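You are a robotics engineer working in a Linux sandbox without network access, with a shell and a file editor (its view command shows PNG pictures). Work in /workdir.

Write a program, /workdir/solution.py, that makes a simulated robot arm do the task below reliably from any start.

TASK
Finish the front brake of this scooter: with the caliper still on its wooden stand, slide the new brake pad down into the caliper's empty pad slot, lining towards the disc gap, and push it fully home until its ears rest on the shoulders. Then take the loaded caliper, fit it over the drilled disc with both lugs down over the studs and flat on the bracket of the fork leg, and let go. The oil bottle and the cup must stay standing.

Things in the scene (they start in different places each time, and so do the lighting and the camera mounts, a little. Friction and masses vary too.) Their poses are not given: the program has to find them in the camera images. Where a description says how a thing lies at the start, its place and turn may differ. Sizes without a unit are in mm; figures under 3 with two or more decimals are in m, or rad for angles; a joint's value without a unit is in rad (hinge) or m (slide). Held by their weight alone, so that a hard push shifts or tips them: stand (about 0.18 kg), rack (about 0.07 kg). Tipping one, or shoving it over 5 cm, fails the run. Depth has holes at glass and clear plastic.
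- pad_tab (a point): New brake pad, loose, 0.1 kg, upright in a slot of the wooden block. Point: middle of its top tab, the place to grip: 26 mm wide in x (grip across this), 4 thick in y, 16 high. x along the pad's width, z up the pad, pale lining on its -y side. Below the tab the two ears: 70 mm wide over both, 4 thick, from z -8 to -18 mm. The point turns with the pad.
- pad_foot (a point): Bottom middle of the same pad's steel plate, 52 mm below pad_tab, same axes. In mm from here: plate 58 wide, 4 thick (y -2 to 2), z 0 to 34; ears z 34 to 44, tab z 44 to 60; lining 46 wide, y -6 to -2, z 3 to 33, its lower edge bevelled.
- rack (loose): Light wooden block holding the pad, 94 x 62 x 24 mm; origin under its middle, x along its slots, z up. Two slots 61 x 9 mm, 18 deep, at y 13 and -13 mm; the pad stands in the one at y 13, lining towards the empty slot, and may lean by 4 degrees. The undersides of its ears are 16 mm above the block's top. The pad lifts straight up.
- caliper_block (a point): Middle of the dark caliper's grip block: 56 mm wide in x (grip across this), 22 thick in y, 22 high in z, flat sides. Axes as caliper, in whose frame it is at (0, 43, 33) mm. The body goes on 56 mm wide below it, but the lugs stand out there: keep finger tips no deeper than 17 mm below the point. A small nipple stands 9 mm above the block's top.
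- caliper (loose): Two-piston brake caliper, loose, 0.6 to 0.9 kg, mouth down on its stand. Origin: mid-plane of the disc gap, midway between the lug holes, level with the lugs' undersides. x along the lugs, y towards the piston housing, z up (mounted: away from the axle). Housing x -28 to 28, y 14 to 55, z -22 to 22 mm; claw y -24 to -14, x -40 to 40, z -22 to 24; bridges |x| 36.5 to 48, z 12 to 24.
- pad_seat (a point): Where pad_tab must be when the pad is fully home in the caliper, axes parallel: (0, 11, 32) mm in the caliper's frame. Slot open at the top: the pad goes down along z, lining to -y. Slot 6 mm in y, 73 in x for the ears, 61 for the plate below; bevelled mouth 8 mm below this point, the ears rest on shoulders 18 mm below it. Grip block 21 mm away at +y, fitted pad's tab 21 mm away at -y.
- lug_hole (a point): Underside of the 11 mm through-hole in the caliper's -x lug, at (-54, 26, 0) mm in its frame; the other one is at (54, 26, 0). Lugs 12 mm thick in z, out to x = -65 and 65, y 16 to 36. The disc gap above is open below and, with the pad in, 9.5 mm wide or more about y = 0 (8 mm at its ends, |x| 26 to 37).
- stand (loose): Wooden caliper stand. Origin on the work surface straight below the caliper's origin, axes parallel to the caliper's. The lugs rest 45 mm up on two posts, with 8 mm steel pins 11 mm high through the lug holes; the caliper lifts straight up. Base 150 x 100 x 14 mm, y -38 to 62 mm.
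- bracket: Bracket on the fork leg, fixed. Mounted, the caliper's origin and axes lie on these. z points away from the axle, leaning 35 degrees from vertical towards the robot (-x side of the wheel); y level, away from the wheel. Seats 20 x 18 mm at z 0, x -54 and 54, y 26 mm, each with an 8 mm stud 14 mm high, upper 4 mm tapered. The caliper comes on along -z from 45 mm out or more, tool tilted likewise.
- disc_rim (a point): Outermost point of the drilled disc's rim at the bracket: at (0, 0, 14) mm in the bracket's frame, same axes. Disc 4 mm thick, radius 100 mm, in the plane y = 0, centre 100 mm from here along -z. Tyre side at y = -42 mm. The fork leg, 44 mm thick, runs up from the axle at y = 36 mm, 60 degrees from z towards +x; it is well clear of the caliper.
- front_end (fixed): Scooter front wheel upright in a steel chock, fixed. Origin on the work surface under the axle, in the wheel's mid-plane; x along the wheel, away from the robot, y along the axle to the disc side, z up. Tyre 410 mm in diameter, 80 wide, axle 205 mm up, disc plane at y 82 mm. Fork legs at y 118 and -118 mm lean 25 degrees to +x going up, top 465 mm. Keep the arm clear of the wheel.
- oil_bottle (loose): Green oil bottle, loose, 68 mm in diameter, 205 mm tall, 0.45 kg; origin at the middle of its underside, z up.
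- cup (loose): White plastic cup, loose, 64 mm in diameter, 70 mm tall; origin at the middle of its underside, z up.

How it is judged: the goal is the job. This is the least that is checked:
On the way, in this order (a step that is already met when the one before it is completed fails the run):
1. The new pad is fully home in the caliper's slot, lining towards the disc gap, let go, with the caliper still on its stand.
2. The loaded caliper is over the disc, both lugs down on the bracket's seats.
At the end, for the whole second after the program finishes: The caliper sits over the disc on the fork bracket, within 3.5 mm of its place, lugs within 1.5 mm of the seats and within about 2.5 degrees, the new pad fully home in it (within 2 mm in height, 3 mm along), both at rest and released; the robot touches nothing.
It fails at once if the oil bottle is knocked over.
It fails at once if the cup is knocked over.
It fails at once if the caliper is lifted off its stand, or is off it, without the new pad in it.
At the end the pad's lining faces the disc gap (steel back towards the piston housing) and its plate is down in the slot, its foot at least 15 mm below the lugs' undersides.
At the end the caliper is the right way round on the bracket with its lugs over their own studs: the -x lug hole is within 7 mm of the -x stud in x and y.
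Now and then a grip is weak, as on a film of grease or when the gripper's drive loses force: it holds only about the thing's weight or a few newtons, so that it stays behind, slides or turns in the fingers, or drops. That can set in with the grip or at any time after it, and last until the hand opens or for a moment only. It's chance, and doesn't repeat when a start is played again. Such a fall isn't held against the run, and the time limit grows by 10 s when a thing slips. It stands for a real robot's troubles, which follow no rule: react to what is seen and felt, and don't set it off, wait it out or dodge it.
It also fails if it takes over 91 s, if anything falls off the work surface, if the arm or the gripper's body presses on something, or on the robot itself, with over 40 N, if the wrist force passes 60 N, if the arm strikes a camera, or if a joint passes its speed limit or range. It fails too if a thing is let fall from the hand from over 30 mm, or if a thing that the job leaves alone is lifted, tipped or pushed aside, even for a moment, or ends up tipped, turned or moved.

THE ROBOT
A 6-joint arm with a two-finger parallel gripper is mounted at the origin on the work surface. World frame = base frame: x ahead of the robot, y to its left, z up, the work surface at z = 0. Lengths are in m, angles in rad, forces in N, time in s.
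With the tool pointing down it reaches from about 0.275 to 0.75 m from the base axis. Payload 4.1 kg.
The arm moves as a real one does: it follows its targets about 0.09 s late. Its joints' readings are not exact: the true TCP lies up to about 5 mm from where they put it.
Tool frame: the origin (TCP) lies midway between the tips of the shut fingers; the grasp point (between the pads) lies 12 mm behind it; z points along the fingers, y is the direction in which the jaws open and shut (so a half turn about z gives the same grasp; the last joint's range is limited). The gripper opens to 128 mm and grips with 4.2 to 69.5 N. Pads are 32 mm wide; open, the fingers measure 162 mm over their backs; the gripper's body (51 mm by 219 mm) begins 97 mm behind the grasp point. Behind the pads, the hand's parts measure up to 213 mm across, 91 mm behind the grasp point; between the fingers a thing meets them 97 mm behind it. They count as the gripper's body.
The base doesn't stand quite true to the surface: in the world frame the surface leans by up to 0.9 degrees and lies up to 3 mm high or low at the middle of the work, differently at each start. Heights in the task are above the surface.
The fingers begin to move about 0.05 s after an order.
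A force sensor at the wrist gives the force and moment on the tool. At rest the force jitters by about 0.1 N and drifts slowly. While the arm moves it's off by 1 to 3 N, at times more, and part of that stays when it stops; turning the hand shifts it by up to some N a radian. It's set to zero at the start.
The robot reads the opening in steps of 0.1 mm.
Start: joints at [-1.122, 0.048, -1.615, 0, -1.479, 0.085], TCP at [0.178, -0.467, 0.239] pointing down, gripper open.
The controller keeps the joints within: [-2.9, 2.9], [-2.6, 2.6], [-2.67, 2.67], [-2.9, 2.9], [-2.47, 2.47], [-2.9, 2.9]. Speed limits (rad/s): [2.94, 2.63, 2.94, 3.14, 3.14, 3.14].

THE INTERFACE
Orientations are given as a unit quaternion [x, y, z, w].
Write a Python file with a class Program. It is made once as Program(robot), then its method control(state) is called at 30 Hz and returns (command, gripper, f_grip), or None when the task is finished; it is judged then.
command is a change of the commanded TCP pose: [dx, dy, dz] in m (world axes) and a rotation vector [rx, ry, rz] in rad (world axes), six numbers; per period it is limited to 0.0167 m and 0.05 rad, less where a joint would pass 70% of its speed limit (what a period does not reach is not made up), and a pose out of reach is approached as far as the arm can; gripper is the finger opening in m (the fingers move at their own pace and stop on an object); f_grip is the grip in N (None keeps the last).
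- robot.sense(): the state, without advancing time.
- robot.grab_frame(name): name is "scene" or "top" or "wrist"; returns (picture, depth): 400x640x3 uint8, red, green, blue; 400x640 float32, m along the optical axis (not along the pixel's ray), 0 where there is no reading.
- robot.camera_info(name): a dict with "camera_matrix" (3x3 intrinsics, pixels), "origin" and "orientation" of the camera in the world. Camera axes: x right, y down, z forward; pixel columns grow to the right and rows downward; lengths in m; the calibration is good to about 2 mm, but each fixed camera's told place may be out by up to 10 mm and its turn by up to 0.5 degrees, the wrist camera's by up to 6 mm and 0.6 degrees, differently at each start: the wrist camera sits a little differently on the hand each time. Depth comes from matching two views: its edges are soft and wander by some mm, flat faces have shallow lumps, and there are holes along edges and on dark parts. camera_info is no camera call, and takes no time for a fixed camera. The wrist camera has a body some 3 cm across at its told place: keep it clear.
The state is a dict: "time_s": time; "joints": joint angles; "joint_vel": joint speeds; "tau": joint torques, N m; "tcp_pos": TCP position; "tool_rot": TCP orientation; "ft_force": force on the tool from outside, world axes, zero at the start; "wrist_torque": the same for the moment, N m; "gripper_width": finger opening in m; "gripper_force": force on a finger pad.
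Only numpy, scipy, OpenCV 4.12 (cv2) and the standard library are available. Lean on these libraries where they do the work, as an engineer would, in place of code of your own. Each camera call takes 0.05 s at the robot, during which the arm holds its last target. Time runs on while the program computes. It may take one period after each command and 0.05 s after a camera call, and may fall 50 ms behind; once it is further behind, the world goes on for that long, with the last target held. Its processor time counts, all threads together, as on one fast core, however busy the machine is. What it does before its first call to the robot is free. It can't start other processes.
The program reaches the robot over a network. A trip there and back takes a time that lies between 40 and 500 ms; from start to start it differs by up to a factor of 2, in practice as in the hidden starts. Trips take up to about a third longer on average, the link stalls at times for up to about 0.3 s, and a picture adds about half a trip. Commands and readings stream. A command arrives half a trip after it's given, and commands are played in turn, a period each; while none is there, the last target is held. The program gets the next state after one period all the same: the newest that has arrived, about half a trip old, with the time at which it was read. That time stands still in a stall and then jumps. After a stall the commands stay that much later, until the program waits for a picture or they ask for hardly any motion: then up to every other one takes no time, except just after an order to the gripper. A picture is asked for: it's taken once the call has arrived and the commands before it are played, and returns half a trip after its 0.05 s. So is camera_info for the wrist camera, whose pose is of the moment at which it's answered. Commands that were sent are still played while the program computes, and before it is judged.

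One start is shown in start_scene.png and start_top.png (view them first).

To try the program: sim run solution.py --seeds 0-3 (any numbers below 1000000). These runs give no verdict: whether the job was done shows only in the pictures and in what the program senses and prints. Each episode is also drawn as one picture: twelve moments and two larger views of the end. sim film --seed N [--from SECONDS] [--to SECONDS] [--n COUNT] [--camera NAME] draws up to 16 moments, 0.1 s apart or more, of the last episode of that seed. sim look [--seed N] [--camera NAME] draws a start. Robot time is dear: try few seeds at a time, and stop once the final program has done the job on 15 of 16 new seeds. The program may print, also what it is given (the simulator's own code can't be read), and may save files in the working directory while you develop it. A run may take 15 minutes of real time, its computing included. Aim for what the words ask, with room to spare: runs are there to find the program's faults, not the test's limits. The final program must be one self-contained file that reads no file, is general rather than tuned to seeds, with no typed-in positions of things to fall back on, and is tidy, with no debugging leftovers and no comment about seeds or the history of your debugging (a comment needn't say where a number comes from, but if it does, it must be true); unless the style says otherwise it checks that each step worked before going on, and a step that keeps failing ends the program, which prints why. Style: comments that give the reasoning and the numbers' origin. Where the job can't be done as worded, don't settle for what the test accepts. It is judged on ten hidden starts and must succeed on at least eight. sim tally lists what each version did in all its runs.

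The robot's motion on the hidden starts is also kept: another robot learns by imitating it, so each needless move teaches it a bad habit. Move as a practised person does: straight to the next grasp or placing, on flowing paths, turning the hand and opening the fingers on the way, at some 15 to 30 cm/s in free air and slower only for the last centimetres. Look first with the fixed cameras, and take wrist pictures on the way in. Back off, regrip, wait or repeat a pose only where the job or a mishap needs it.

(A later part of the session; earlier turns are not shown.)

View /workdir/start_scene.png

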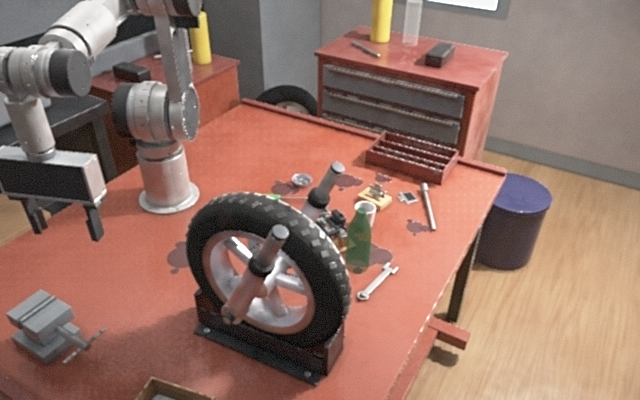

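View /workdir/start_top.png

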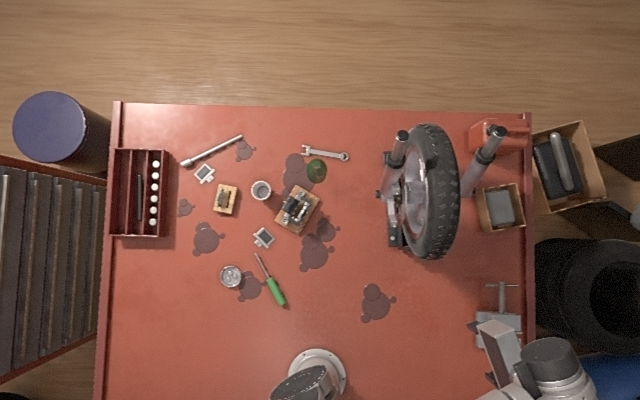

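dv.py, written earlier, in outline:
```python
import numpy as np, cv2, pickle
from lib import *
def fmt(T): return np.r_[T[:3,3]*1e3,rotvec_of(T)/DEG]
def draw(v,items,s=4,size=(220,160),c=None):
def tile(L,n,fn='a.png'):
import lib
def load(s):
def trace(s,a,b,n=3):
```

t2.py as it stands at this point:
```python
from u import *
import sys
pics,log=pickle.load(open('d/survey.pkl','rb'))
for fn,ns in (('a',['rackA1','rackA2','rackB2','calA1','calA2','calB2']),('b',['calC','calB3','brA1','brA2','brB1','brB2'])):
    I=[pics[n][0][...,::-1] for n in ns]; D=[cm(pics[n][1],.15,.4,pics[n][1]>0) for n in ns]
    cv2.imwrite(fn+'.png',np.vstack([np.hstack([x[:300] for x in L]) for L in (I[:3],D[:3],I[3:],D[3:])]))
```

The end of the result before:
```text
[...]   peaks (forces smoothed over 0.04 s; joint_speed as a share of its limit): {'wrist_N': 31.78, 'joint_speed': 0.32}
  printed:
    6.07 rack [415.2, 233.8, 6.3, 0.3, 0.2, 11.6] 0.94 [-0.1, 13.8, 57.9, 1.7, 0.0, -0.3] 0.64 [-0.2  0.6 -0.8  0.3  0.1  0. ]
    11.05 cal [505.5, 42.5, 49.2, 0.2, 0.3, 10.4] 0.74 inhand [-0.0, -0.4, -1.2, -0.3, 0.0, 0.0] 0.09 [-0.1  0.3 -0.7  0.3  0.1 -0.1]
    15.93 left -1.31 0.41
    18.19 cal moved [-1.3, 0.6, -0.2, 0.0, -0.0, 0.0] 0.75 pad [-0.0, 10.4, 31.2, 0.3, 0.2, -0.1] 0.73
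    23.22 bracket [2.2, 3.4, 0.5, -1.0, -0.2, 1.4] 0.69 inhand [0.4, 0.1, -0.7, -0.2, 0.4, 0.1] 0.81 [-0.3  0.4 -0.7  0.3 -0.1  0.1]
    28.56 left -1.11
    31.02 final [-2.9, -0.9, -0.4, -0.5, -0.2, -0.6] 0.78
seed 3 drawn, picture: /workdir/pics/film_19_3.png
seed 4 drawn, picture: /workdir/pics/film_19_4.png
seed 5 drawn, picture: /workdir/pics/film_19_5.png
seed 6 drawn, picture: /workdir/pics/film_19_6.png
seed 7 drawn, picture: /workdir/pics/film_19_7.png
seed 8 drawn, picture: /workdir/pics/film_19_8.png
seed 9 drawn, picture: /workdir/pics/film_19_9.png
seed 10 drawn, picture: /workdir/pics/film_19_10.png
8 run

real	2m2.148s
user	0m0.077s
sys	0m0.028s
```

```bash
cd /workdir; python3 -c "
from dv import *
for s in range(11):
    L=load(s); W=[f[2] for f in L['fits'] if f[1]=='WHEEL'][0]@inv(BRACKET_ON_FRONT_END); v=View(*L['views'][0][0]); l=Layout(v,np.array([.178,-.467,.239]))
    print(s,'cal in wheel frame',fmt(inv(W)@l.caliper),'bottle in cal',None if l.bottle is None else apply(inv(l.caliper),np.r_[l.bottle,0])[:2]*1e3,'in rack',None if l.bottle is None else apply(inv(l.rack),np.r_[l.bottle,0])[:2]*1e3)
trace(7,13.2,16,4); print(); trace(9,16.6,19.8,6); print(); trace(6,22,26,5)
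show(7)"; sim film --seed 7 --from 14 --to 16 --n 4 --camera top
```

View /workdir/pics/film_19_7.png

```text
0 cal in wheel frame [-111.92  417.1    43.23   -0.01   -0.     23.28] bottle in cal None in rack None
1 cal in wheel frame [-86.4  229.76  46.95   0.24   0.03 -16.02] bottle in cal None in rack None
2 cal in wheel frame [-206.95  293.47   39.76   -0.66   -0.02   -3.08] bottle in cal None in rack None
3 cal in wheel frame [-120.23  245.63   43.83   -0.59   -0.01   -5.55] bottle in cal None in rack None
4 cal in wheel frame [-195.13  370.64   43.48   -0.35   -0.08  -20.77] bottle in cal None in rack None
5 cal in wheel frame [-20.22 370.78  39.75  -0.67  -0.     2.49] bottle in cal None in rack None
6 cal in wheel frame [ 21.18 319.88  39.29  -0.28   0.02   9.03] bottle in cal None in rack None
7 cal in wheel frame [-101.76  184.6    39.2    -0.55   -0.13  -24.56] bottle in cal None in rack None
8 cal in wheel frame [ 52.01 226.02  45.55   0.55   0.02  -5.  ] bottle in cal None in rack None
9 cal in wheel frame [-124.19  221.45   37.44   -0.94   -0.43  -46.82] bottle in cal None in rack None
10 cal in wheel frame [-118.18  223.52   40.34   -1.05    0.2    20.58] bottle in cal None in rack None
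13.27 [481.  -35.8 138.7] lead [ -2.7  -3.1 -19. ] F [ 0.3 -0.4 -1.2] M [-0.04  0.    0.  ] w 25.1 g 30.0
13.40 [477.  -37.6 131.3] lead [  0.2   0.4 -12.5] F [-0.3 -1.1 -1.2] M [-0.06  0.03  0.  ] w 25.1 g 30.0
13.53 [476.5 -37.6 125.4] lead [ 0.7  0.7 -7.4] F [-0.  -0.7 -1.3] M [-0.04  0.03  0.  ] w 25.1 g 30.0
13.68 [477.9 -37.6 122. ] lead [-0.6  0.1 -4.9] F [ 0.4 -0.5 -1.1] M [-0.02 -0.02 -0.  ] w 25.1 g 30.0
13.82 [477.4 -37.5 119.6] lead [-0.1  0.3 -3.3] F [ 0.2 -0.3 -0.8] M [-0.03 -0.01 -0.  ] w 25.1 g 30.0
13.94 [477.5 -37.3 118.9] lead [-0.1  0.1 -3.5] F [-0.  -0.3 -1. ] M [-0.01 -0.01 -0.01] w 25.1 g 30.0
14.07 [477.8 -37.2 118.4] lead [-0.3 -0.1 -3.8] F [ 0.1 -0.3 -0.9] M [-0.02 -0.01 -0.  ] w 25.1 g 30.0
14.21 [477.6 -37.1 117.4] lead [-0.1 -0.1 -3.6] F [-0.1 -0.6 -0.8] M [-0.02 -0.   -0.01] w 25.1 g 30.0
14.35 [477.5 -37.1 116.3] lead [ 0.  -0.  -3.3] F [ 0.3 -0.4 -1. ] M [-0.02 -0.   -0.01] w 25.1 g 30.0
14.48 [477.5 -37.1 115.5] lead [-0.  -0.1 -3.4] F [-1.2  0.3  1.4] M [ 0.02 -0.14  0.06] w 25.1 g 30.0
14.61 [477.8 -36.9 115.1] lead [-0.2 -0.2 -2.4] F [-4.   1.6  5.8] M [ 0.07 -0.26  0.15] w 25.1 g 30.0
14.73 [478.2 -36.8 114.8] lead [-0.2 -0.3  1. ] F [-7.4  3.  11.8] M [ 0.1  -0.47  0.19] w 25.1 g 30.0
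14.86 [478.5 -36.5 114.5] lead [-0.4 -0.6  1.4] F [-10.6   4.4  17.2] M [ 0.16 -0.62  0.27] w 25.1 g 30.0
15.02 [478.9 -36.3 114.1] lead [-0.7 -1.1  1.8] F [-14.9   6.4  23.5] M [ 0.25 -0.8   0.41] w 25.1 g 30.0
15.13 [479.1 -36.1 113.9] lead [-0.8 -1.3  1.9] F [-8.7  7.  16.1] M [ 0.45 -0.79  0.59] w 25.1 g 30.0

16.63 [537.7 -69.8  78.5] lead [ 0.2  0.1 -4.3] F [-0.  -0.6 -1.3] M [ 0.03  0.   -0.01] w 25.5 g 15.7
16.83 [537.7 -70.   75.3] lead [ 0.   0.2 -1.5] F [ 0.2 -0.6 -1. ] M [ 0.03 -0.01 -0.02] w 25.5 g 15.7
17.01 [538.1 -70.   75. ] lead [-0.3 -0.1 -1.7] F [ 0.2 -0.7 -1. ] M [ 0.03  0.   -0.01] w 25.5 g 15.7
17.23 [538.  -70.   74.3] lead [-0.2 -0.  -1.4] F [ 0.1 -0.8 -1. ] M [ 0.03 -0.   -0.01] w 25.5 g 15.7
17.43 [537.9 -70.   73.7] lead [-0.1  0.1 -1.3] F [ 0.1 -0.7 -0.9] M [ 0.02  0.   -0.02] w 25.5 g 15.7
17.63 [538.  -70.   73.3] lead [-0.2 -0.  -1.4] F [-0.1 -0.7  1.8] M [ 0.03  0.09 -0.01] w 25.5 g 15.7
17.81 [538. -70.  73.] lead [-0.2 -0.  -1.5] F [-0.5 -0.8  1.9] M [ 0.02  0.09 -0.  ] w 25.5 g 15.7
17.96 [538.  -70.   72.5] lead [-0.2 -0.  -1.5] F [ 0.2 -0.6  1.8] M [ 0.02 -0.02 -0.02] w 25.5 g 15.7
18.24 [538.  -70.   71.9] lead [-0.2 -0.  -1.3] F [ 0.6 -0.6  1.8] M [ 0.03 -0.11 -0.01] w 25.6 g 15.7
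18.36 [538.  -70.   71.6] lead [-0.2 -0.  -1.5] F [ 0.4 -0.6  1.7] M [ 0.02 -0.14  0.  ] w 25.6 g 15.7
18.64 [537.9 -70.1  70.8] lead [-0.1  0.1 -1.2] F [ 0.4 -0.7  1.5] M [ 0.02 -0.11 -0.02] w 25.6 g 15.7
18.83 [537.9 -70.1  70.4] lead [-0.1  0.1 -1.3] F [ 0.4 -0.6  1.8] M [ 0.02 -0.1  -0.01] w 25.6 g 15.7
19.03 [537.9 -70.1  70. ] lead [-0.1  0.1 -1.3] F [ 0.  -0.8  4.1] M [ 0.01  0.04 -0.02] w 25.6 g 16.1
19.17 [537.9 -70.1  69.9] lead [-0.1 -0.  -0. ] F [-0.5 -1.   5.8] M [ 0.    0.18 -0.  ] w 25.7 g 15.9
19.43 [538.3 -70.2  69.7] lead [-0.3 -0.3  0.9] F [-0.7 -1.  10.4] M [-0.01  0.25 -0.  ] w 25.7 g 15.9
19.63 [538.5 -70.2  69.6] lead [-0.5 -0.3  1. ] F [-1.3 -1.4 13.6] M [-0.08  0.41  0.01] w 25.7 g 16.1

22.10 [523.2  32.4  83. ] lead [  0.7   0.4 -17.3] F [-0.2  0.1 -0.2] M [ 0.02 -0.01  0.  ] w 76.0 g 0.0
22.29 [522.3  32.4  70.5] lead [ 1.6  0.3 -4.8] F [-0.3  0.2 -0.3] M [ 0.02 -0.    0.  ] w 76.0 g 0.0
22.47 [524.   32.8  68. ] lead [-0.3  0.2 -2.4] F [0.1 0.2 0.1] M [ 0.   -0.02 -0.  ] w 76.0 g 0.0
22.62 [524.1  33.   66.7] lead [-0.4  0.  -1. ] F [0.  0.1 0. ] M [ 0.   -0.02  0.  ] w 76.0 g 0.0
22.76 [523.8  33.   65.9] lead [-0.1 -0.  -0.3] F [-0.   0.2 -0.1] M [ 0.01 -0.01  0.  ] w 68.8 g 0.0
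22.96 [523.8  33.   65.9] lead [-0.1 -0.1  0. ] F [-0.9 -0.1  1. ] M [-0.06  0.2  -0.02] w 55.7 g 65.0
23.12 [523.8  33.   65.9] lead [-0.1 -0.1  3.5] F [-0.8 -0.   0.9] M [-0.06  0.21 -0.01] w 55.7 g 65.0
23.26 [523.8  33.   65.8] lead [-0.1 -0.1 16.1] F [-1.  -0.   2.3] M [-0.03  0.25 -0.01] w 55.7 g 65.0
23.46 [523.8  33.   65.8] lead [-0.9 -1.  37.7] F [-1.2  0.3  3.6] M [ 0.01  0.28 -0.02] w 55.7 g 65.0
23.61 [523.4  33.   65.9] lead [-6.2 -7.1 74.6] F [ 0.9 -0.4 -6.2] M [-0.02 -0.22  0.04] w 55.7 g 65.0
23.77 [521.4  33.   72.2] lead [-12.  -15.1 113. ] F [-0.8  0.3 -8.8] M [ 0.21  0.06 -0.01] w 55.7 g 65.0
23.91 [523.   33.2  85. ] lead [-20.8 -23.4 144. ] F [ 0.3  0.3 -8.6] M [ 0.16 -0.07 -0.01] w 55.7 g 65.0
24.12 [521.8  30.7 118.5] lead [-27.6 -33.3 146.6] F [  1.1   0.1 -10.3] M [ 0.24 -0.11  0.  ] w 55.7 g 65.0
24.27 [516.6  22.8 158. ] lead [-30.9 -43.1 135.7] F [ 0.   0.2 -8.5] M [ 0.16  0.1  -0.01] w 55.7 g 65.0
24.46 [510.5  12.4 212.2] lead [-36.9 -55.  104. ] F [-1.8  0.7 -8.1] M [ 0.21  0.27 -0.02] w 55.7 g 65.0
24.62 [505.6   1.9 250.7] lead [-50.1 -71.9  82.2] F [-0.3  2.  -6.9] M [ 0.26  0.32 -0.01] w 55.7 g 65.0
24.77 [496.4 -13.6 280.8] lead [-55.5 -80.9  63.7] F [-1.3  0.5 -6.6] M [ 0.21  0.45 -0.03] w 55.7 g 65.0
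24.96 [481.7 -35.8 306.9] lead [-47.5 -74.6  45.1] F [-0.7  0.5 -7.7] M [ 0.27  0.77 -0.05] w 55.7 g 65.0
25.11 [467.3 -58.5 322.2] lead [-36.  -61.2  33. ] F [-1.2  2.  -6.8] M [ 0.28  1.03 -0.05] w 55.7 g 65.0
25.29 [445.6 -89.9 333.7] lead [-15.7 -35.8  18.1] F [-3.9 -0.3 -6.3] M [ 0.07  1.62 -0.08] w 55.7 g 65.0
25.46 [ 433.2 -110.1  341.5] lead [ -6.7 -18.1   6.7] F [-4.  -0.5 -5.7] M [ 0.05  1.73 -0.09] w 55.7 g 65.0
25.57 [ 429.4 -117.8  343.6] lead [ -4.2 -11.1   3.2] F [-4.  -0.8 -6.6] M [ 0.09  1.77 -0.09] w 55.7 g 65.0
25.80 [ 425.7 -125.7  344.2] lead [-1.1 -3.4  0.6] F [-4.2  0.3 -6.5] M [ 0.1   1.84 -0.11] w 55.7 g 65.0
picture: /workdir/pics/part_0_7.png
```

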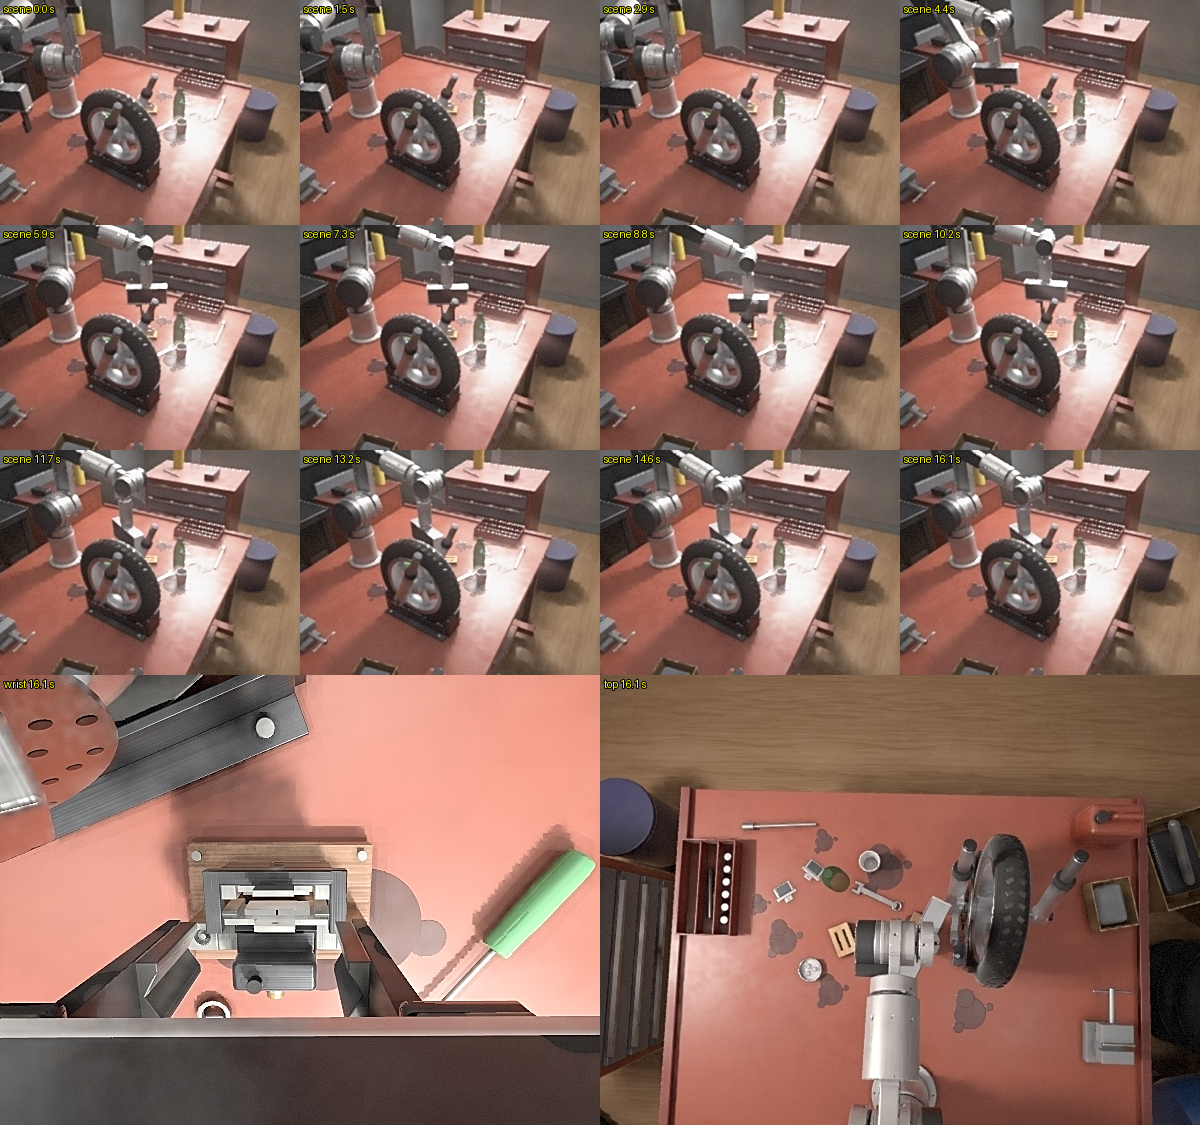

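```bash
cd /workdir; cat > t10.py <<'E'
from dv import *
from scipy.optimize import least_squares
for s in(6,9):
    g=[(round(x[0]['time_s'],2),round(x[0]['gripper_force'],1)) for x in load(s)['states']]
    print(s,[(float(b[0]),b[1]) for a,b in zip(g,g[1:]) if abs(a[1]-b[1])>2])
for s in(0,2,7):
    v=View(*load(s)['views'][0][0]); wide = cv2.morphologyEx((v.depth == 0).astype(np.uint8), cv2.MORPH_OPEN, np.ones((9, 9)))>0
    print([(int(h.sum()),np.percentile(cv2.cvtColor(v.picture,cv2.COLOR_RGB2Lab)[...,1][h],[15,50])) for h in blobs(wide,100)])
pics,log=pickle.load(open('d/survey.pkl','rb'))
Q=np.array([l[0]['joints'] for l in log]);P=np.array([l[0]['tcp_pos'] for l in log]);Z=Rotation.from_quat([l[0]['tool_rot'] for l in log]).as_matrix()[:,:,2]
n=np.c_[-np.sin(Q[:,0]),np.cos(Q[:,0]),0*Q[:,0]]
print('wrist centre',np.linalg.lstsq(np.c_[(Z*n).sum(1),np.ones(len(n))],(P*n).sum(1),rcond=None)[0]*1e3)
def fork(p):
    hx,hy,s0,s1,rc,rl,rt,rd,r0=p; f=Shape(); foot=AXLE+(0,36,0)
    def add(P,t): f.edges=np.vstack([f.edges,np.c_[P*MM,np.broadcast_to(t,P.shape)]])
    for x in(-54,54):
        f.box((x-8,x+8),(19,33),(-35,-1),step=None); f.box((x-4,x+4),(22,30),(0,12),step=None)
        for s in(-1,1): add(grid([x+s*hx],np.linspace(20,32,6),[0]),(0,1,0)); add(grid(x+np.linspace(-7,7,6),[26+s*hy],[0]),(1,0,0))
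        f.add_faces((x,26,0)+7*spokes((0,0,1),20),(0,0,1))
    up=np.cross(LEG,(0,1,0)); a=np.linspace(-1,1,14)[:,None]; out=np.cos(a)*up+np.sin(a)*[0,1,0]
    add(foot+s0*LEG+r0*out,np.cross(LEG,out)); add(foot+s1*LEG+rc*out,np.cross(LEG,out))
    for A,B,r,r1 in((25,160,22,rl),(195,265,15,rt)):
        f.rod(foot+A*LEG,foot+B*LEG,r,step=5); f.rods[-1]=(*f.rods[-1][:2],r1*MM)
    a=np.linspace(-1.2,1.2,50)[:,None]; out=np.cos(a)*[0,0,1]+np.sin(a)*[1,0,0]
    for y in(-2,2): add(AXLE+(0,y,0)+rd*out,np.cross((0,1,0),out))
    return f
if __name__=='__main__':
  p=np.array([9.5,8.6,163,184,25,22,15,100,24.]); D=[]
  for s in(0,1,2,3,4,5,6,8,9,10):
    L=load(s); i,_,B,_=[f for f in L['fits'] if f[1]=='FORK'][0]
    for j in(i,i+1):
        a,st=L['views'][j]; v=View(*a); C=[f for f in L['fits'] if f[1]=='CALIPER' and f[0]==j][0][2]
        v.blockers=[(hand_shape(st['gripper_width']),from_quat(st['tcp_pos'],st['tool_rot'])),(CALIPER,C)]
        S=Surface(View(*L['views'][i-1][0])); G=S.under(B@inv(BRACKET_ON_FRONT_END))@BRACKET_ON_FRONT_END; G[:2,3]=B[:2,3]
        D.append([s,v,G,C,G])
  for it in range(4):
    F=fork(p); A=[];b=[];W=[]
    for k in D:
        s,v,G,C,T=k; T,ag=v.fit(F,v.search(F,G,4,1,[-1,-.5,0,.5,1]),4,np.array([.5,.3,1]),(2,1.5,1,1)); k[4]=T
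        eye=apply(inv(T),v.camera[:3,3]); e=F.edges_from(eye); idx=v.visible(F,T,np.c_[e,np.arange(len(e))])[:,6].astype(int)
        m,st,pl=v.edge_misses(e[idx],inv(v.camera)@T,1.5)
        A.append(np.stack([((fork(p+d*.1).edges_from(eye)[idx,:3]-e[idx,:3])*pl).sum(1)*10 for d in np.eye(9)],1)); b.append(m); W.append(st/(1+(m/.8)**2)**2)
    A,b,W=np.vstack(A),np.concatenate(b),np.concatenate(W); p=p+np.linalg.solve(A.T@(A*W[:,None])+np.eye(9)*2,A.T@(W*b)); print(p)
  for a,b in zip(D[::2],D[1::2]): print(a[0],'vs table',fmt(inv(a[2])@a[4]),'2nd',fmt(inv(a[4])@b[4]),'cal/1',fmt(inv(a[4])@b[3])[:3],'cal/2',fmt(inv(b[4])@b[3]))
  tile([draw(k[1],[(F,k[4])],2.5,(380,190),(190,95 if n%2==0 else 130)) for n,k in enumerate(D[:8])],2)
E
python3 t10.py
```

View /workdir/a.png

```text
6 [(9.44, 30.1), (18.92, 0.0), (22.87, 65.0), (33.1, 1.7)]
9 [(8.82, 30.1), (9.54, 18.3), (19.89, 1.9), (23.83, 5.7), (23.87, 65.0), (34.21, 12.7), (34.24, 1.0)]
[(416, array([119. , 125.5]))]
[(431, array([125., 135.]))]
[(444, array([121., 135.])), (136, array([128., 128.]))]
wrist centre [390.77 -41.97]
[  9.38   8.54 163.16 183.92  25.18  21.99  14.97  99.98  24.12]
[  9.25   8.5  163.24 183.89  25.24  21.99  14.95  99.96  24.22]
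[  9.15   8.45 163.28 183.89  25.24  21.99  14.95  99.95  24.26]
[  9.07   8.4  163.3  183.9   25.25  21.99  14.94  99.93  24.27]
0 vs table [ 0.89  0.11  1.71 -0.25  0.12  0.14] 2nd [ 0.96 -0.56  0.11  0.16 -0.17  0.1 ] cal/1 [-3.18 -0.25 -0.09] cal/2 [-4.15  0.32 -0.19 -0.39  0.32 -0.43]
1 vs table [ 1.98 -0.82  1.27  0.13 -0.05  0.59] 2nd [-0.97 -1.44  0.03  0.1   0.08  0.19] cal/1 [-3.65 -0.9  -0.59] cal/2 [-2.68  0.55 -0.62 -0.23  0.06 -0.04]
2 vs table [ 1.42 -0.46  2.2   0.    0.06  0.33] 2nd [ 1.04 -0.18  0.73 -0.05 -0.08  0.  ] cal/1 [-3.53  0.14  0.22] cal/2 [-4.57  0.32 -0.51  0.13  0.13 -0.48]
3 vs table [ 1.17 -1.49  1.13  0.2   0.03  0.75] 2nd [ 1.   -1.04  0.65  0.03 -0.04  0.08] cal/1 [-2.62 -0.4   0.16] cal/2 [-3.63  0.64 -0.48 -0.36  0.24 -0.22]
4 vs table [ 1.45 -1.41  1.37  0.24  0.09  0.92] 2nd [ 0.96 -0.94  0.87 -0.04 -0.12  0.01] cal/1 [-2.69 -0.34  0.37] cal/2 [-3.65  0.61 -0.48 -0.41  0.11 -0.27]
5 vs table [ 1.34 -0.37  2.04 -0.01  0.08  0.49] 2nd [ 0.64 -0.2   0.5  -0.1  -0.04 -0.02] cal/1 [ 0.2  -0.02  0.17] cal/2 [-0.44  0.18 -0.33 -0.46 -0.03 -0.37]
6 vs table [ 1.45  0.07  1.61 -0.15  0.07  0.09] 2nd [ 0.94 -0.3   0.39  0.03 -0.06  0.13] cal/1 [-3.19 -0.21  0.12] cal/2 [-4.13  0.09 -0.27 -0.48  0.11 -0.37]
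8 vs table [ 2.87 -1.06  3.    0.1   0.09  0.75] 2nd [-4.71 -0.29 -2.61 -0.07 -0.13 -0.05] cal/1 [-3.15  0.05 -0.05] cal/2 [ 1.57  0.34  2.56  0.18 -0.1  -0.23]
9 vs table [ 1.28 -0.73  1.24 -0.02  0.03  0.53] 2nd [ 0.48 -0.96  0.14  0.11 -0.02  0.17] cal/1 [-2.97 -0.46 -0.4 ] cal/2 [-3.45  0.5  -0.55 -0.13  0.23  0.  ]
10 vs table [ 1.69  0.22  1.63 -0.27 -0.01 -0.03] 2nd [-0.62 -1.5  -0.06  0.14  0.03  0.2 ] cal/1 [-3.41 -1.17 -0.38] cal/2 [-2.79  0.35 -0.31 -0.49 -0.02 -0.73]
```

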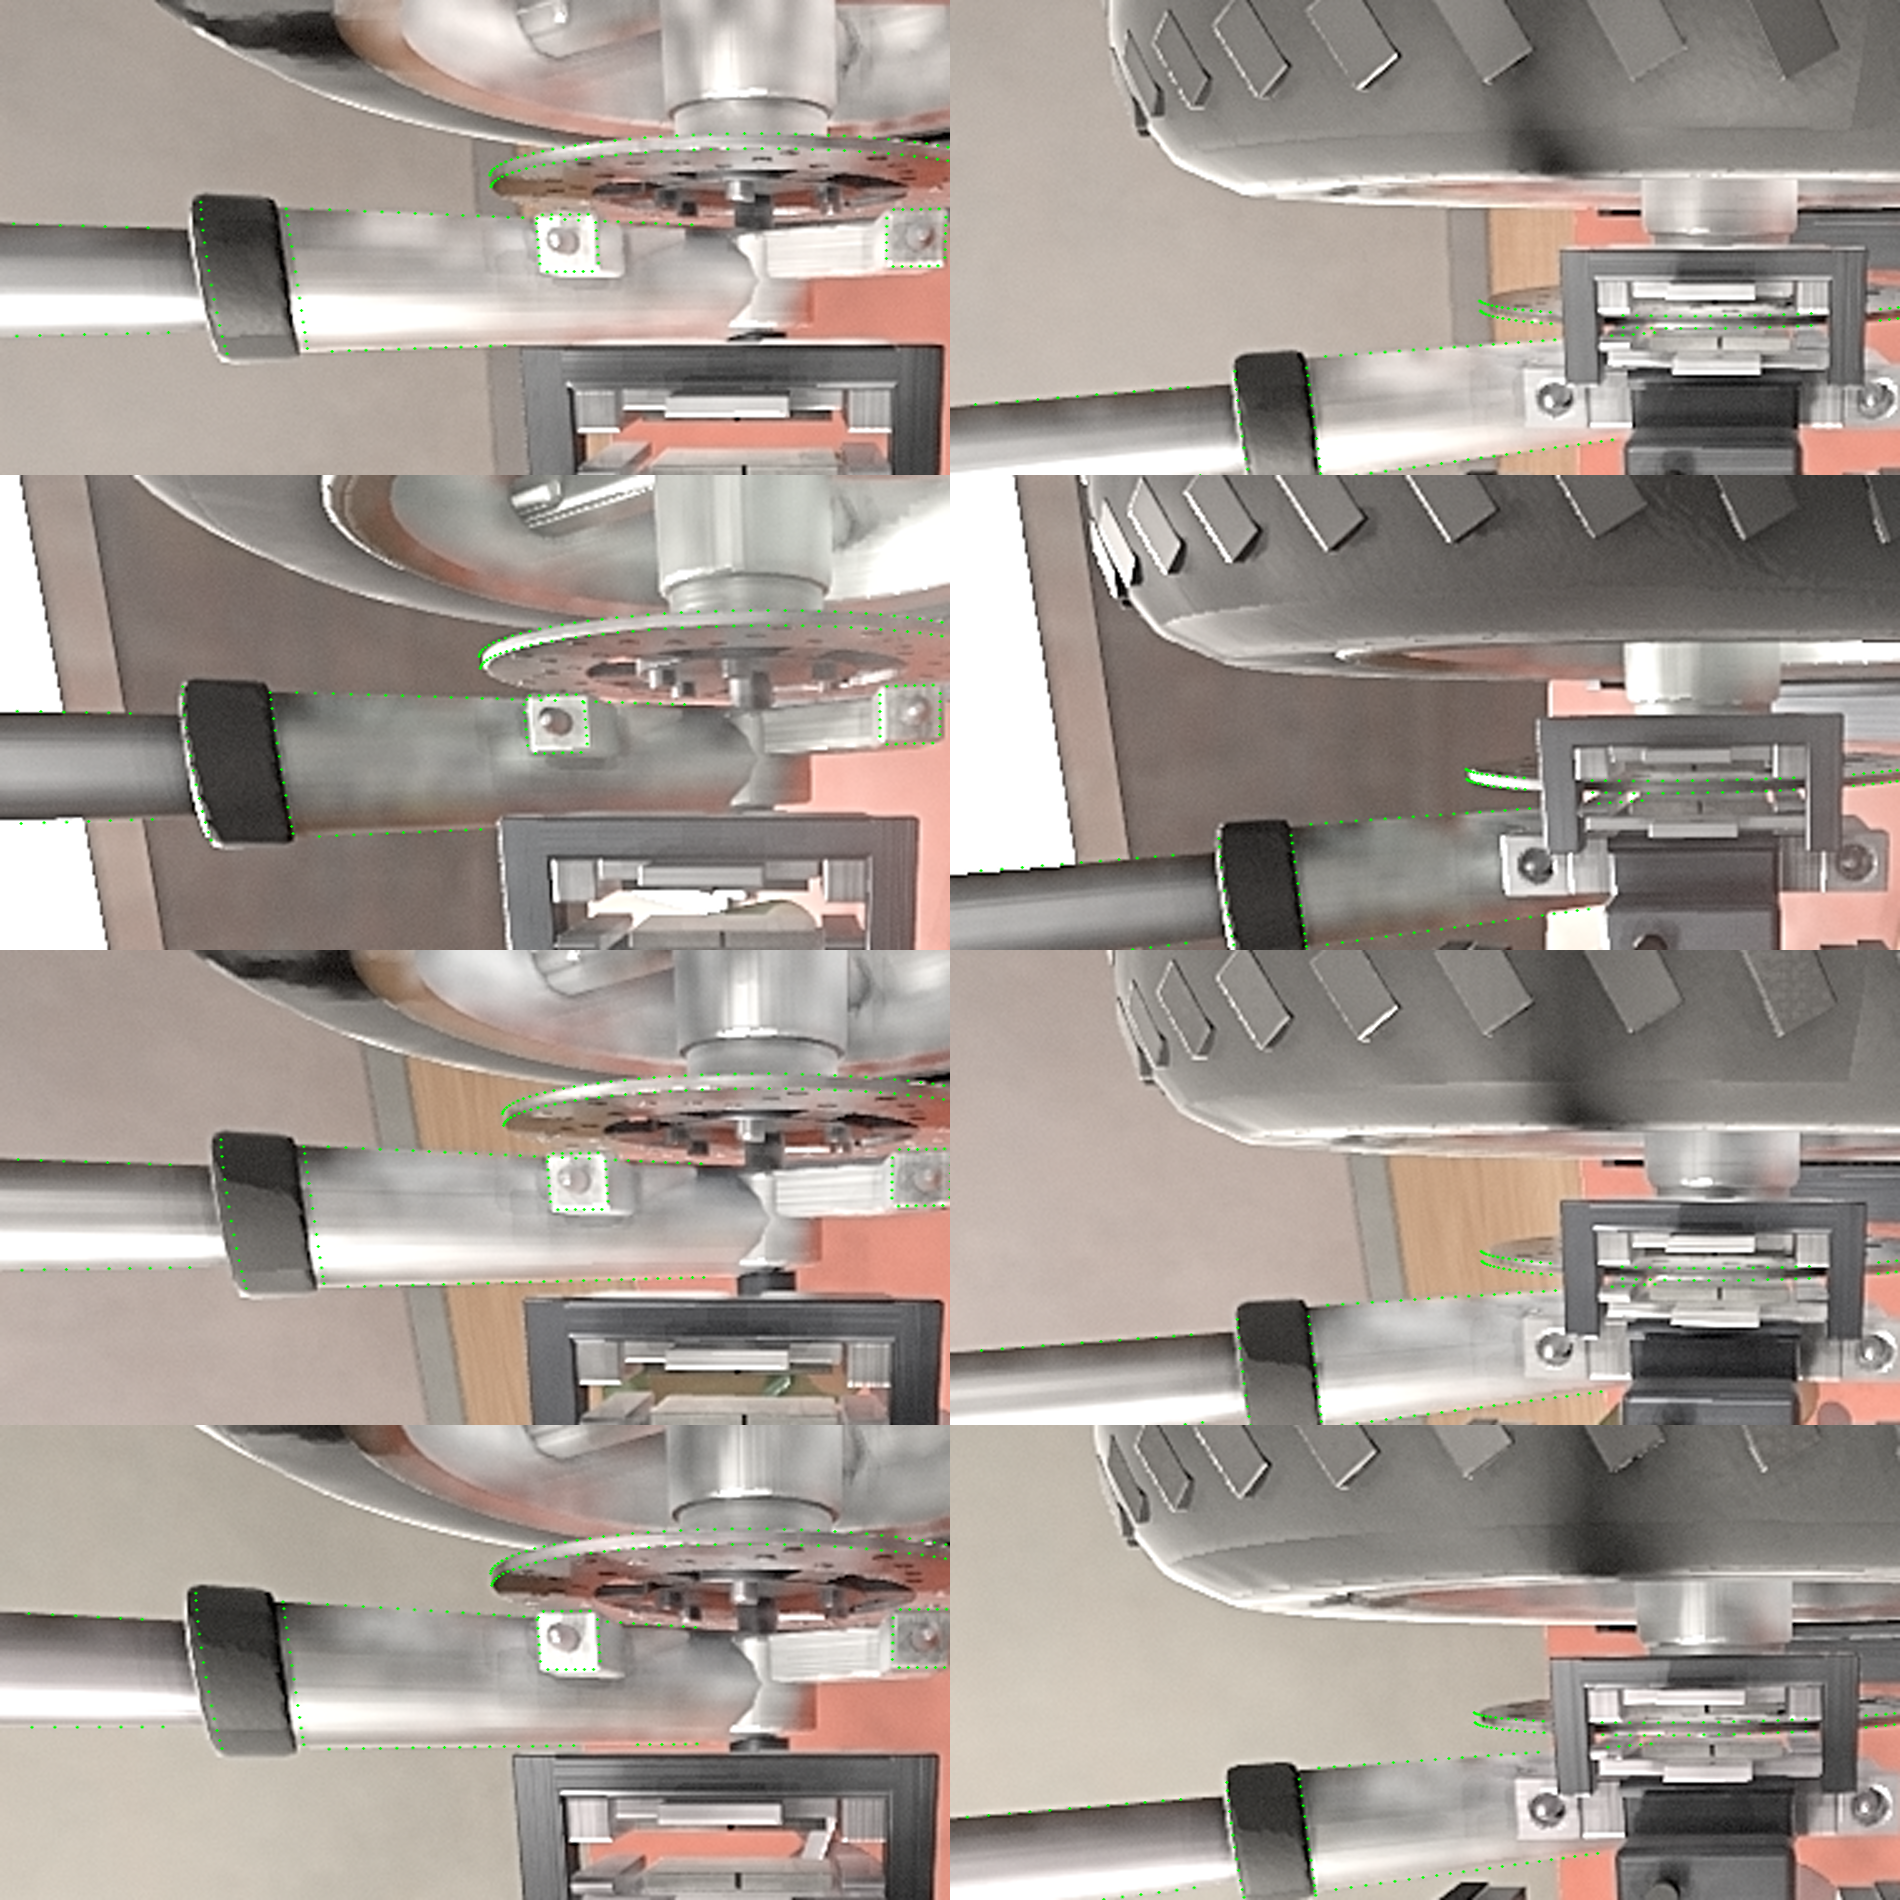

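```bash
cd /workdir; sed -i 's/p=np.array(\[9.5,8.6,163,184,25,22,15,100,24.\])/p=np.array([9,8.4,166,187,25,22,15,100,25.])/' t10.py; python3 t10.py; cat > t11.py <<'E'
from dv import *
import sys
for s in sys.argv[1:]:
    L=load(s); i,_,B,_=[f for f in L['fits'] if f[1]=='FORK'][0]; st0=L['views'][i][1]; C=[f for f in L['fits'] if f[1]=='CALIPER' and f[0]==i][-1][2]
    g=inv(from_quat(st0['tcp_pos'],st0['tool_rot']))@C; F=[]
    for st,_,_ in L['states']:
        if st['time_s']>st0['time_s'] and st['gripper_force']>10:
            T=inv(B)@from_quat(st['tcp_pos'],st['tool_rot'])@g
            if 1.2<T[2,3]*1e3<3: F.append(np.r_[(st['ft_force']-st0['ft_force'])@B[:3,:3],T[:2,3]*1e3])
    print(s,np.mean(F,0))
E
python3 t11.py 0 1 2 3 4 5 6 8 9 10
```

```text
6 [(9.44, 30.1), (18.92, 0.0), (22.87, 65.0), (33.1, 1.7)]
9 [(8.82, 30.1), (9.54, 18.3), (19.89, 1.9), (23.83, 5.7), (23.87, 65.0), (34.21, 12.7), (34.24, 1.0)]
[(416, array([119. , 125.5]))]
[(431, array([125., 135.]))]
[(444, array([121., 135.])), (136, array([128., 128.]))]
wrist centre [390.77 -41.97]
[  9.     8.34 166.04 186.84  25.08  22.    14.97 100.03  24.66]
[  8.99   8.26 166.07 186.76  24.96  21.99  14.95 100.08  24.4 ]
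[  8.99   8.19 166.06 186.74  24.77  21.99  14.95 100.13  24.21]
[  9.     8.13 166.05 186.73  24.59  21.99  14.94 100.16  24.03]
0 vs table [ 0.38  0.08  1.44 -0.24  0.1   0.14] 2nd [-0.8  -0.54 -1.36  0.18 -0.19  0.11] cal/1 [-2.68 -0.22  0.18] cal/2 [-1.88  0.33  1.54 -0.42  0.36 -0.45]
1 vs table [-0.3  -1.13  0.17 -0.02  0.    0.66] 2nd [-1.02 -1.01 -0.36  0.28 -0.01  0.19] cal/1 [-1.37 -0.6   0.5 ] cal/2 [-0.35  0.41  0.86 -0.26  0.1  -0.11]
2 vs table [ 1.01 -0.61  1.87  0.06  0.06  0.39] 2nd [-0.96 -0.19 -0.3  -0.09 -0.07 -0.  ] cal/1 [-3.12  0.29  0.54] cal/2 [-2.16  0.48  0.85  0.12  0.12 -0.54]
3 vs table [ 0.54 -1.27  0.9   0.11  0.12  0.64] 2nd [-0.97 -0.91 -0.38  0.02 -0.15  0.03] cal/1 [-2.   -0.64  0.39] cal/2 [-1.03  0.27  0.77 -0.27  0.26 -0.07]
4 vs table [ 0.57 -1.03  0.99  0.03  0.14  0.76] 2nd [-0.58 -1.43 -0.02  0.07 -0.15  0.22] cal/1 [-1.82 -0.74  0.75] cal/2 [-1.23  0.69  0.77 -0.33  0.09 -0.3 ]
5 vs table [ 0.66 -0.4   1.55  0.01  0.04  0.5 ] 2nd [-1.1  -0.37 -0.39 -0.1  -0.02  0.04] cal/1 [0.87 0.   0.67] cal/2 [ 1.98  0.37  1.06 -0.48 -0.01 -0.43]
6 vs table [ 0.85  0.21  1.38 -0.26  0.1   0.02] 2nd [-0.82 -0.39 -0.78  0.15 -0.03  0.19] cal/1 [-2.58 -0.36  0.35] cal/2 [-1.76  0.04  1.13 -0.49  0.06 -0.36]
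8 vs table [ 2.69 -1.06  2.73  0.11  0.1   0.74] 2nd [-1.13 -0.2  -0.45 -0.03 -0.15 -0.07] cal/1 [-2.97  0.04  0.22] cal/2 [-1.84  0.25  0.68  0.13 -0.09 -0.2 ]
9 vs table [ 0.51 -0.74  0.71 -0.01 -0.    0.51] 2nd [-1.24 -0.85 -0.62 -0.09 -0.04  0.18] cal/1 [-2.2  -0.46  0.13] cal/2 [-0.95  0.4   0.74  0.06  0.28  0.02]
10 vs table [-0.72  0.07  0.51 -0.21  0.1   0.01] 2nd [-0.72 -1.3  -0.18 -0.11 -0.09  0.12] cal/1 [-1.01 -1.02  0.75] cal/2 [-0.28  0.28  0.93 -0.31 -0.   -0.69]
0 [-5.46 -0.06  0.78 -0.53 -0.2 ]
1 [-2.12 -4.06  1.09 -0.38 -0.57]
2 [-5.01 -0.84  0.96 -0.28 -0.14]
3 [-1.82 -5.    1.12 -0.86 -0.86]
4 [-2.6  -4.33  0.94 -0.62 -0.64]
5 [-5.57  0.42  1.32 -0.53 -0.19]
6 [-0.33 -0.02  0.25  0.01 -0.13]
8 [-2.57 -4.23  0.75 -0.09 -0.09]
9 [-1.56 -2.64  0.58 -0.1  -0.19]
10 [ 0.28  0.04  0.16 -0.09 -0.07]
```

```bash
cd /workdir; sed -i '3,13d' t10.py; head -5 t10.py; cat > t12.py <<'E'
from t10 import *
p=np.array([9,8.1,165.3,186,25,22,15,100,24.5]); F=fork(p); E=fork(p); E.faces=E.faces[:0]; R=[]
for s in(0,1,2,3,4,5,6,8,9,10):
    L=load(s); i,_,B,_=[f for f in L['fits'] if f[1]=='FORK'][0]; V=[]
    for j in(i,i+1):
        a,st=L['views'][j]; v=View(*a); C=[f for f in L['fits'] if f[1]=='CALIPER' and f[0]==j][0][2]
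        v.blockers=[(hand_shape(st['gripper_width']),from_quat(st['tcp_pos'],st['tool_rot']))]
        C,ag=v.fit(CALIPER,v.search(CALIPER,C,5,1,[0]),2,1,(2,1.5,1,1)); v.blockers.append((CALIPER,C)); V.append(v)
    v=V[0]; S=Surface(View(*L['views'][i-1][0])); G=S.under(B@inv(BRACKET_ON_FRONT_END))@BRACKET_ON_FRONT_END; G[:2,3]=B[:2,3]
    T,ag=v.fit(F,v.search(F,G,4,1,[-1,-.5,0,.5,1]),4,np.array([.5,.1,1]),(2,1.5,1,1)); o=fmt(inv(T)@C); T=T@shift(o[0]+1.5,0,o[2])
    Cm=inv(v.camera)@T; m,ok=v.face_misses(F.faces[:40],Cm); f=v.visible_faces(F,T); f=f[abs(f[:,5])<.99]; m2,ok2=v.face_misses(f,Cm); w=v.visible_faces(WHEEL,T); w=w[(w[:,1]<-.03)&(w[:,1]>-.13)]; m3,ok3=v.face_misses(w,Cm)
    em,st,pl=v.edge_misses(F.edges,Cm,2); dx=em/pl[:,0]*1e3
    R.append(np.r_[np.median(m[ok])*1e3,np.median(m2[ok2])*1e3,np.median(m3[ok3])*1e3,[np.median(dx[a:b]) for a,b in((0,6),(12,18),(24,30),(36,42),(48,62),(62,76))],fmt(inv(G)@T)[:3]]); print(s,R[-1])
print(' seat leg tyre | L- L+ R- R+ c0 c1 | vs table'); print(np.median(R,0))
E
python3 t12.py
```

```text
from dv import *
from scipy.optimize import least_squares
    hx,hy,s0,s1,rc,rl,rt,rd,r0=p; f=Shape(); foot=AXLE+(0,36,0)
    def add(P,t): f.edges=np.vstack([f.edges,np.c_[P*MM,np.broadcast_to(t,P.shape)]])
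    for x in(-54,54):
Traceback (most recent call last):
  File "/workdir/t12.py", line 1, in <module>
    from t10 import *
  File "/workdir/t10.py", line 3
    hx,hy,s0,s1,rc,rl,rt,rd,r0=p; f=Shape(); foot=AXLE+(0,36,0)
IndentationError: unexpected indent
```

```bash
cd /workdir; sed -i '2a def fork(p):' t10.py; python3 t12.py
```

```text
0 [-0.04 -1.03   nan  1.11  0.26  0.75  0.63  1.95  1.6  -0.96  0.02  1.65]
1 [ 0.38 -0.24   nan  0.47  0.64  1.27  0.71  0.41  0.09 -0.2  -1.17  0.67]
2 [-0.34 -1.22   nan  0.81  0.97  1.99 -0.5   1.91  1.92 -0.68 -0.72  2.44]
3 [-0.31 -0.78   nan  0.86 -0.03  1.78  1.32  1.14  1.01 -0.07 -1.58  1.33]
4 [-0.56 -0.73   nan  0.65 -0.23  1.22  1.16  0.75  0.58  0.18 -1.47  1.7 ]
5 [-0.22 -1.09   nan  0.94  0.37  1.96  1.94  1.98  1.76 -0.8  -0.42  2.21]
6 [ 0.03 -0.98   nan  1.23  0.44  0.17  1.63  1.64  1.62 -0.26  0.2   1.74]
8 [ 0.22 -0.94   nan  0.44 -0.    0.39  1.87  1.84  1.82  1.2  -1.16  2.94]
9 [ 0.8  -0.36   nan  0.71 -0.91  1.9   1.64  1.59  1.51 -0.36 -0.72  0.76]
10 [-0.33 -0.45   nan  0.15 -0.49  0.98  0.66 -0.06 -0.33 -0.28  0.    1.27]
 seat leg tyre | L- L+ R- R+ c0 c1 | vs table
[-0.13 -0.86   nan  0.76  0.13  1.24  1.24  1.61  1.56 -0.27 -0.72  1.68]
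numpy/_core/fromnumeric.py:3860: RuntimeWarning: Mean of empty slice.
  return _methods._mean(a, axis=axis, dtype=dtype,
numpy/_core/_methods.py:144: RuntimeWarning: invalid value encountered in scalar divide
  ret = ret.dtype.type(ret / rcount)
```

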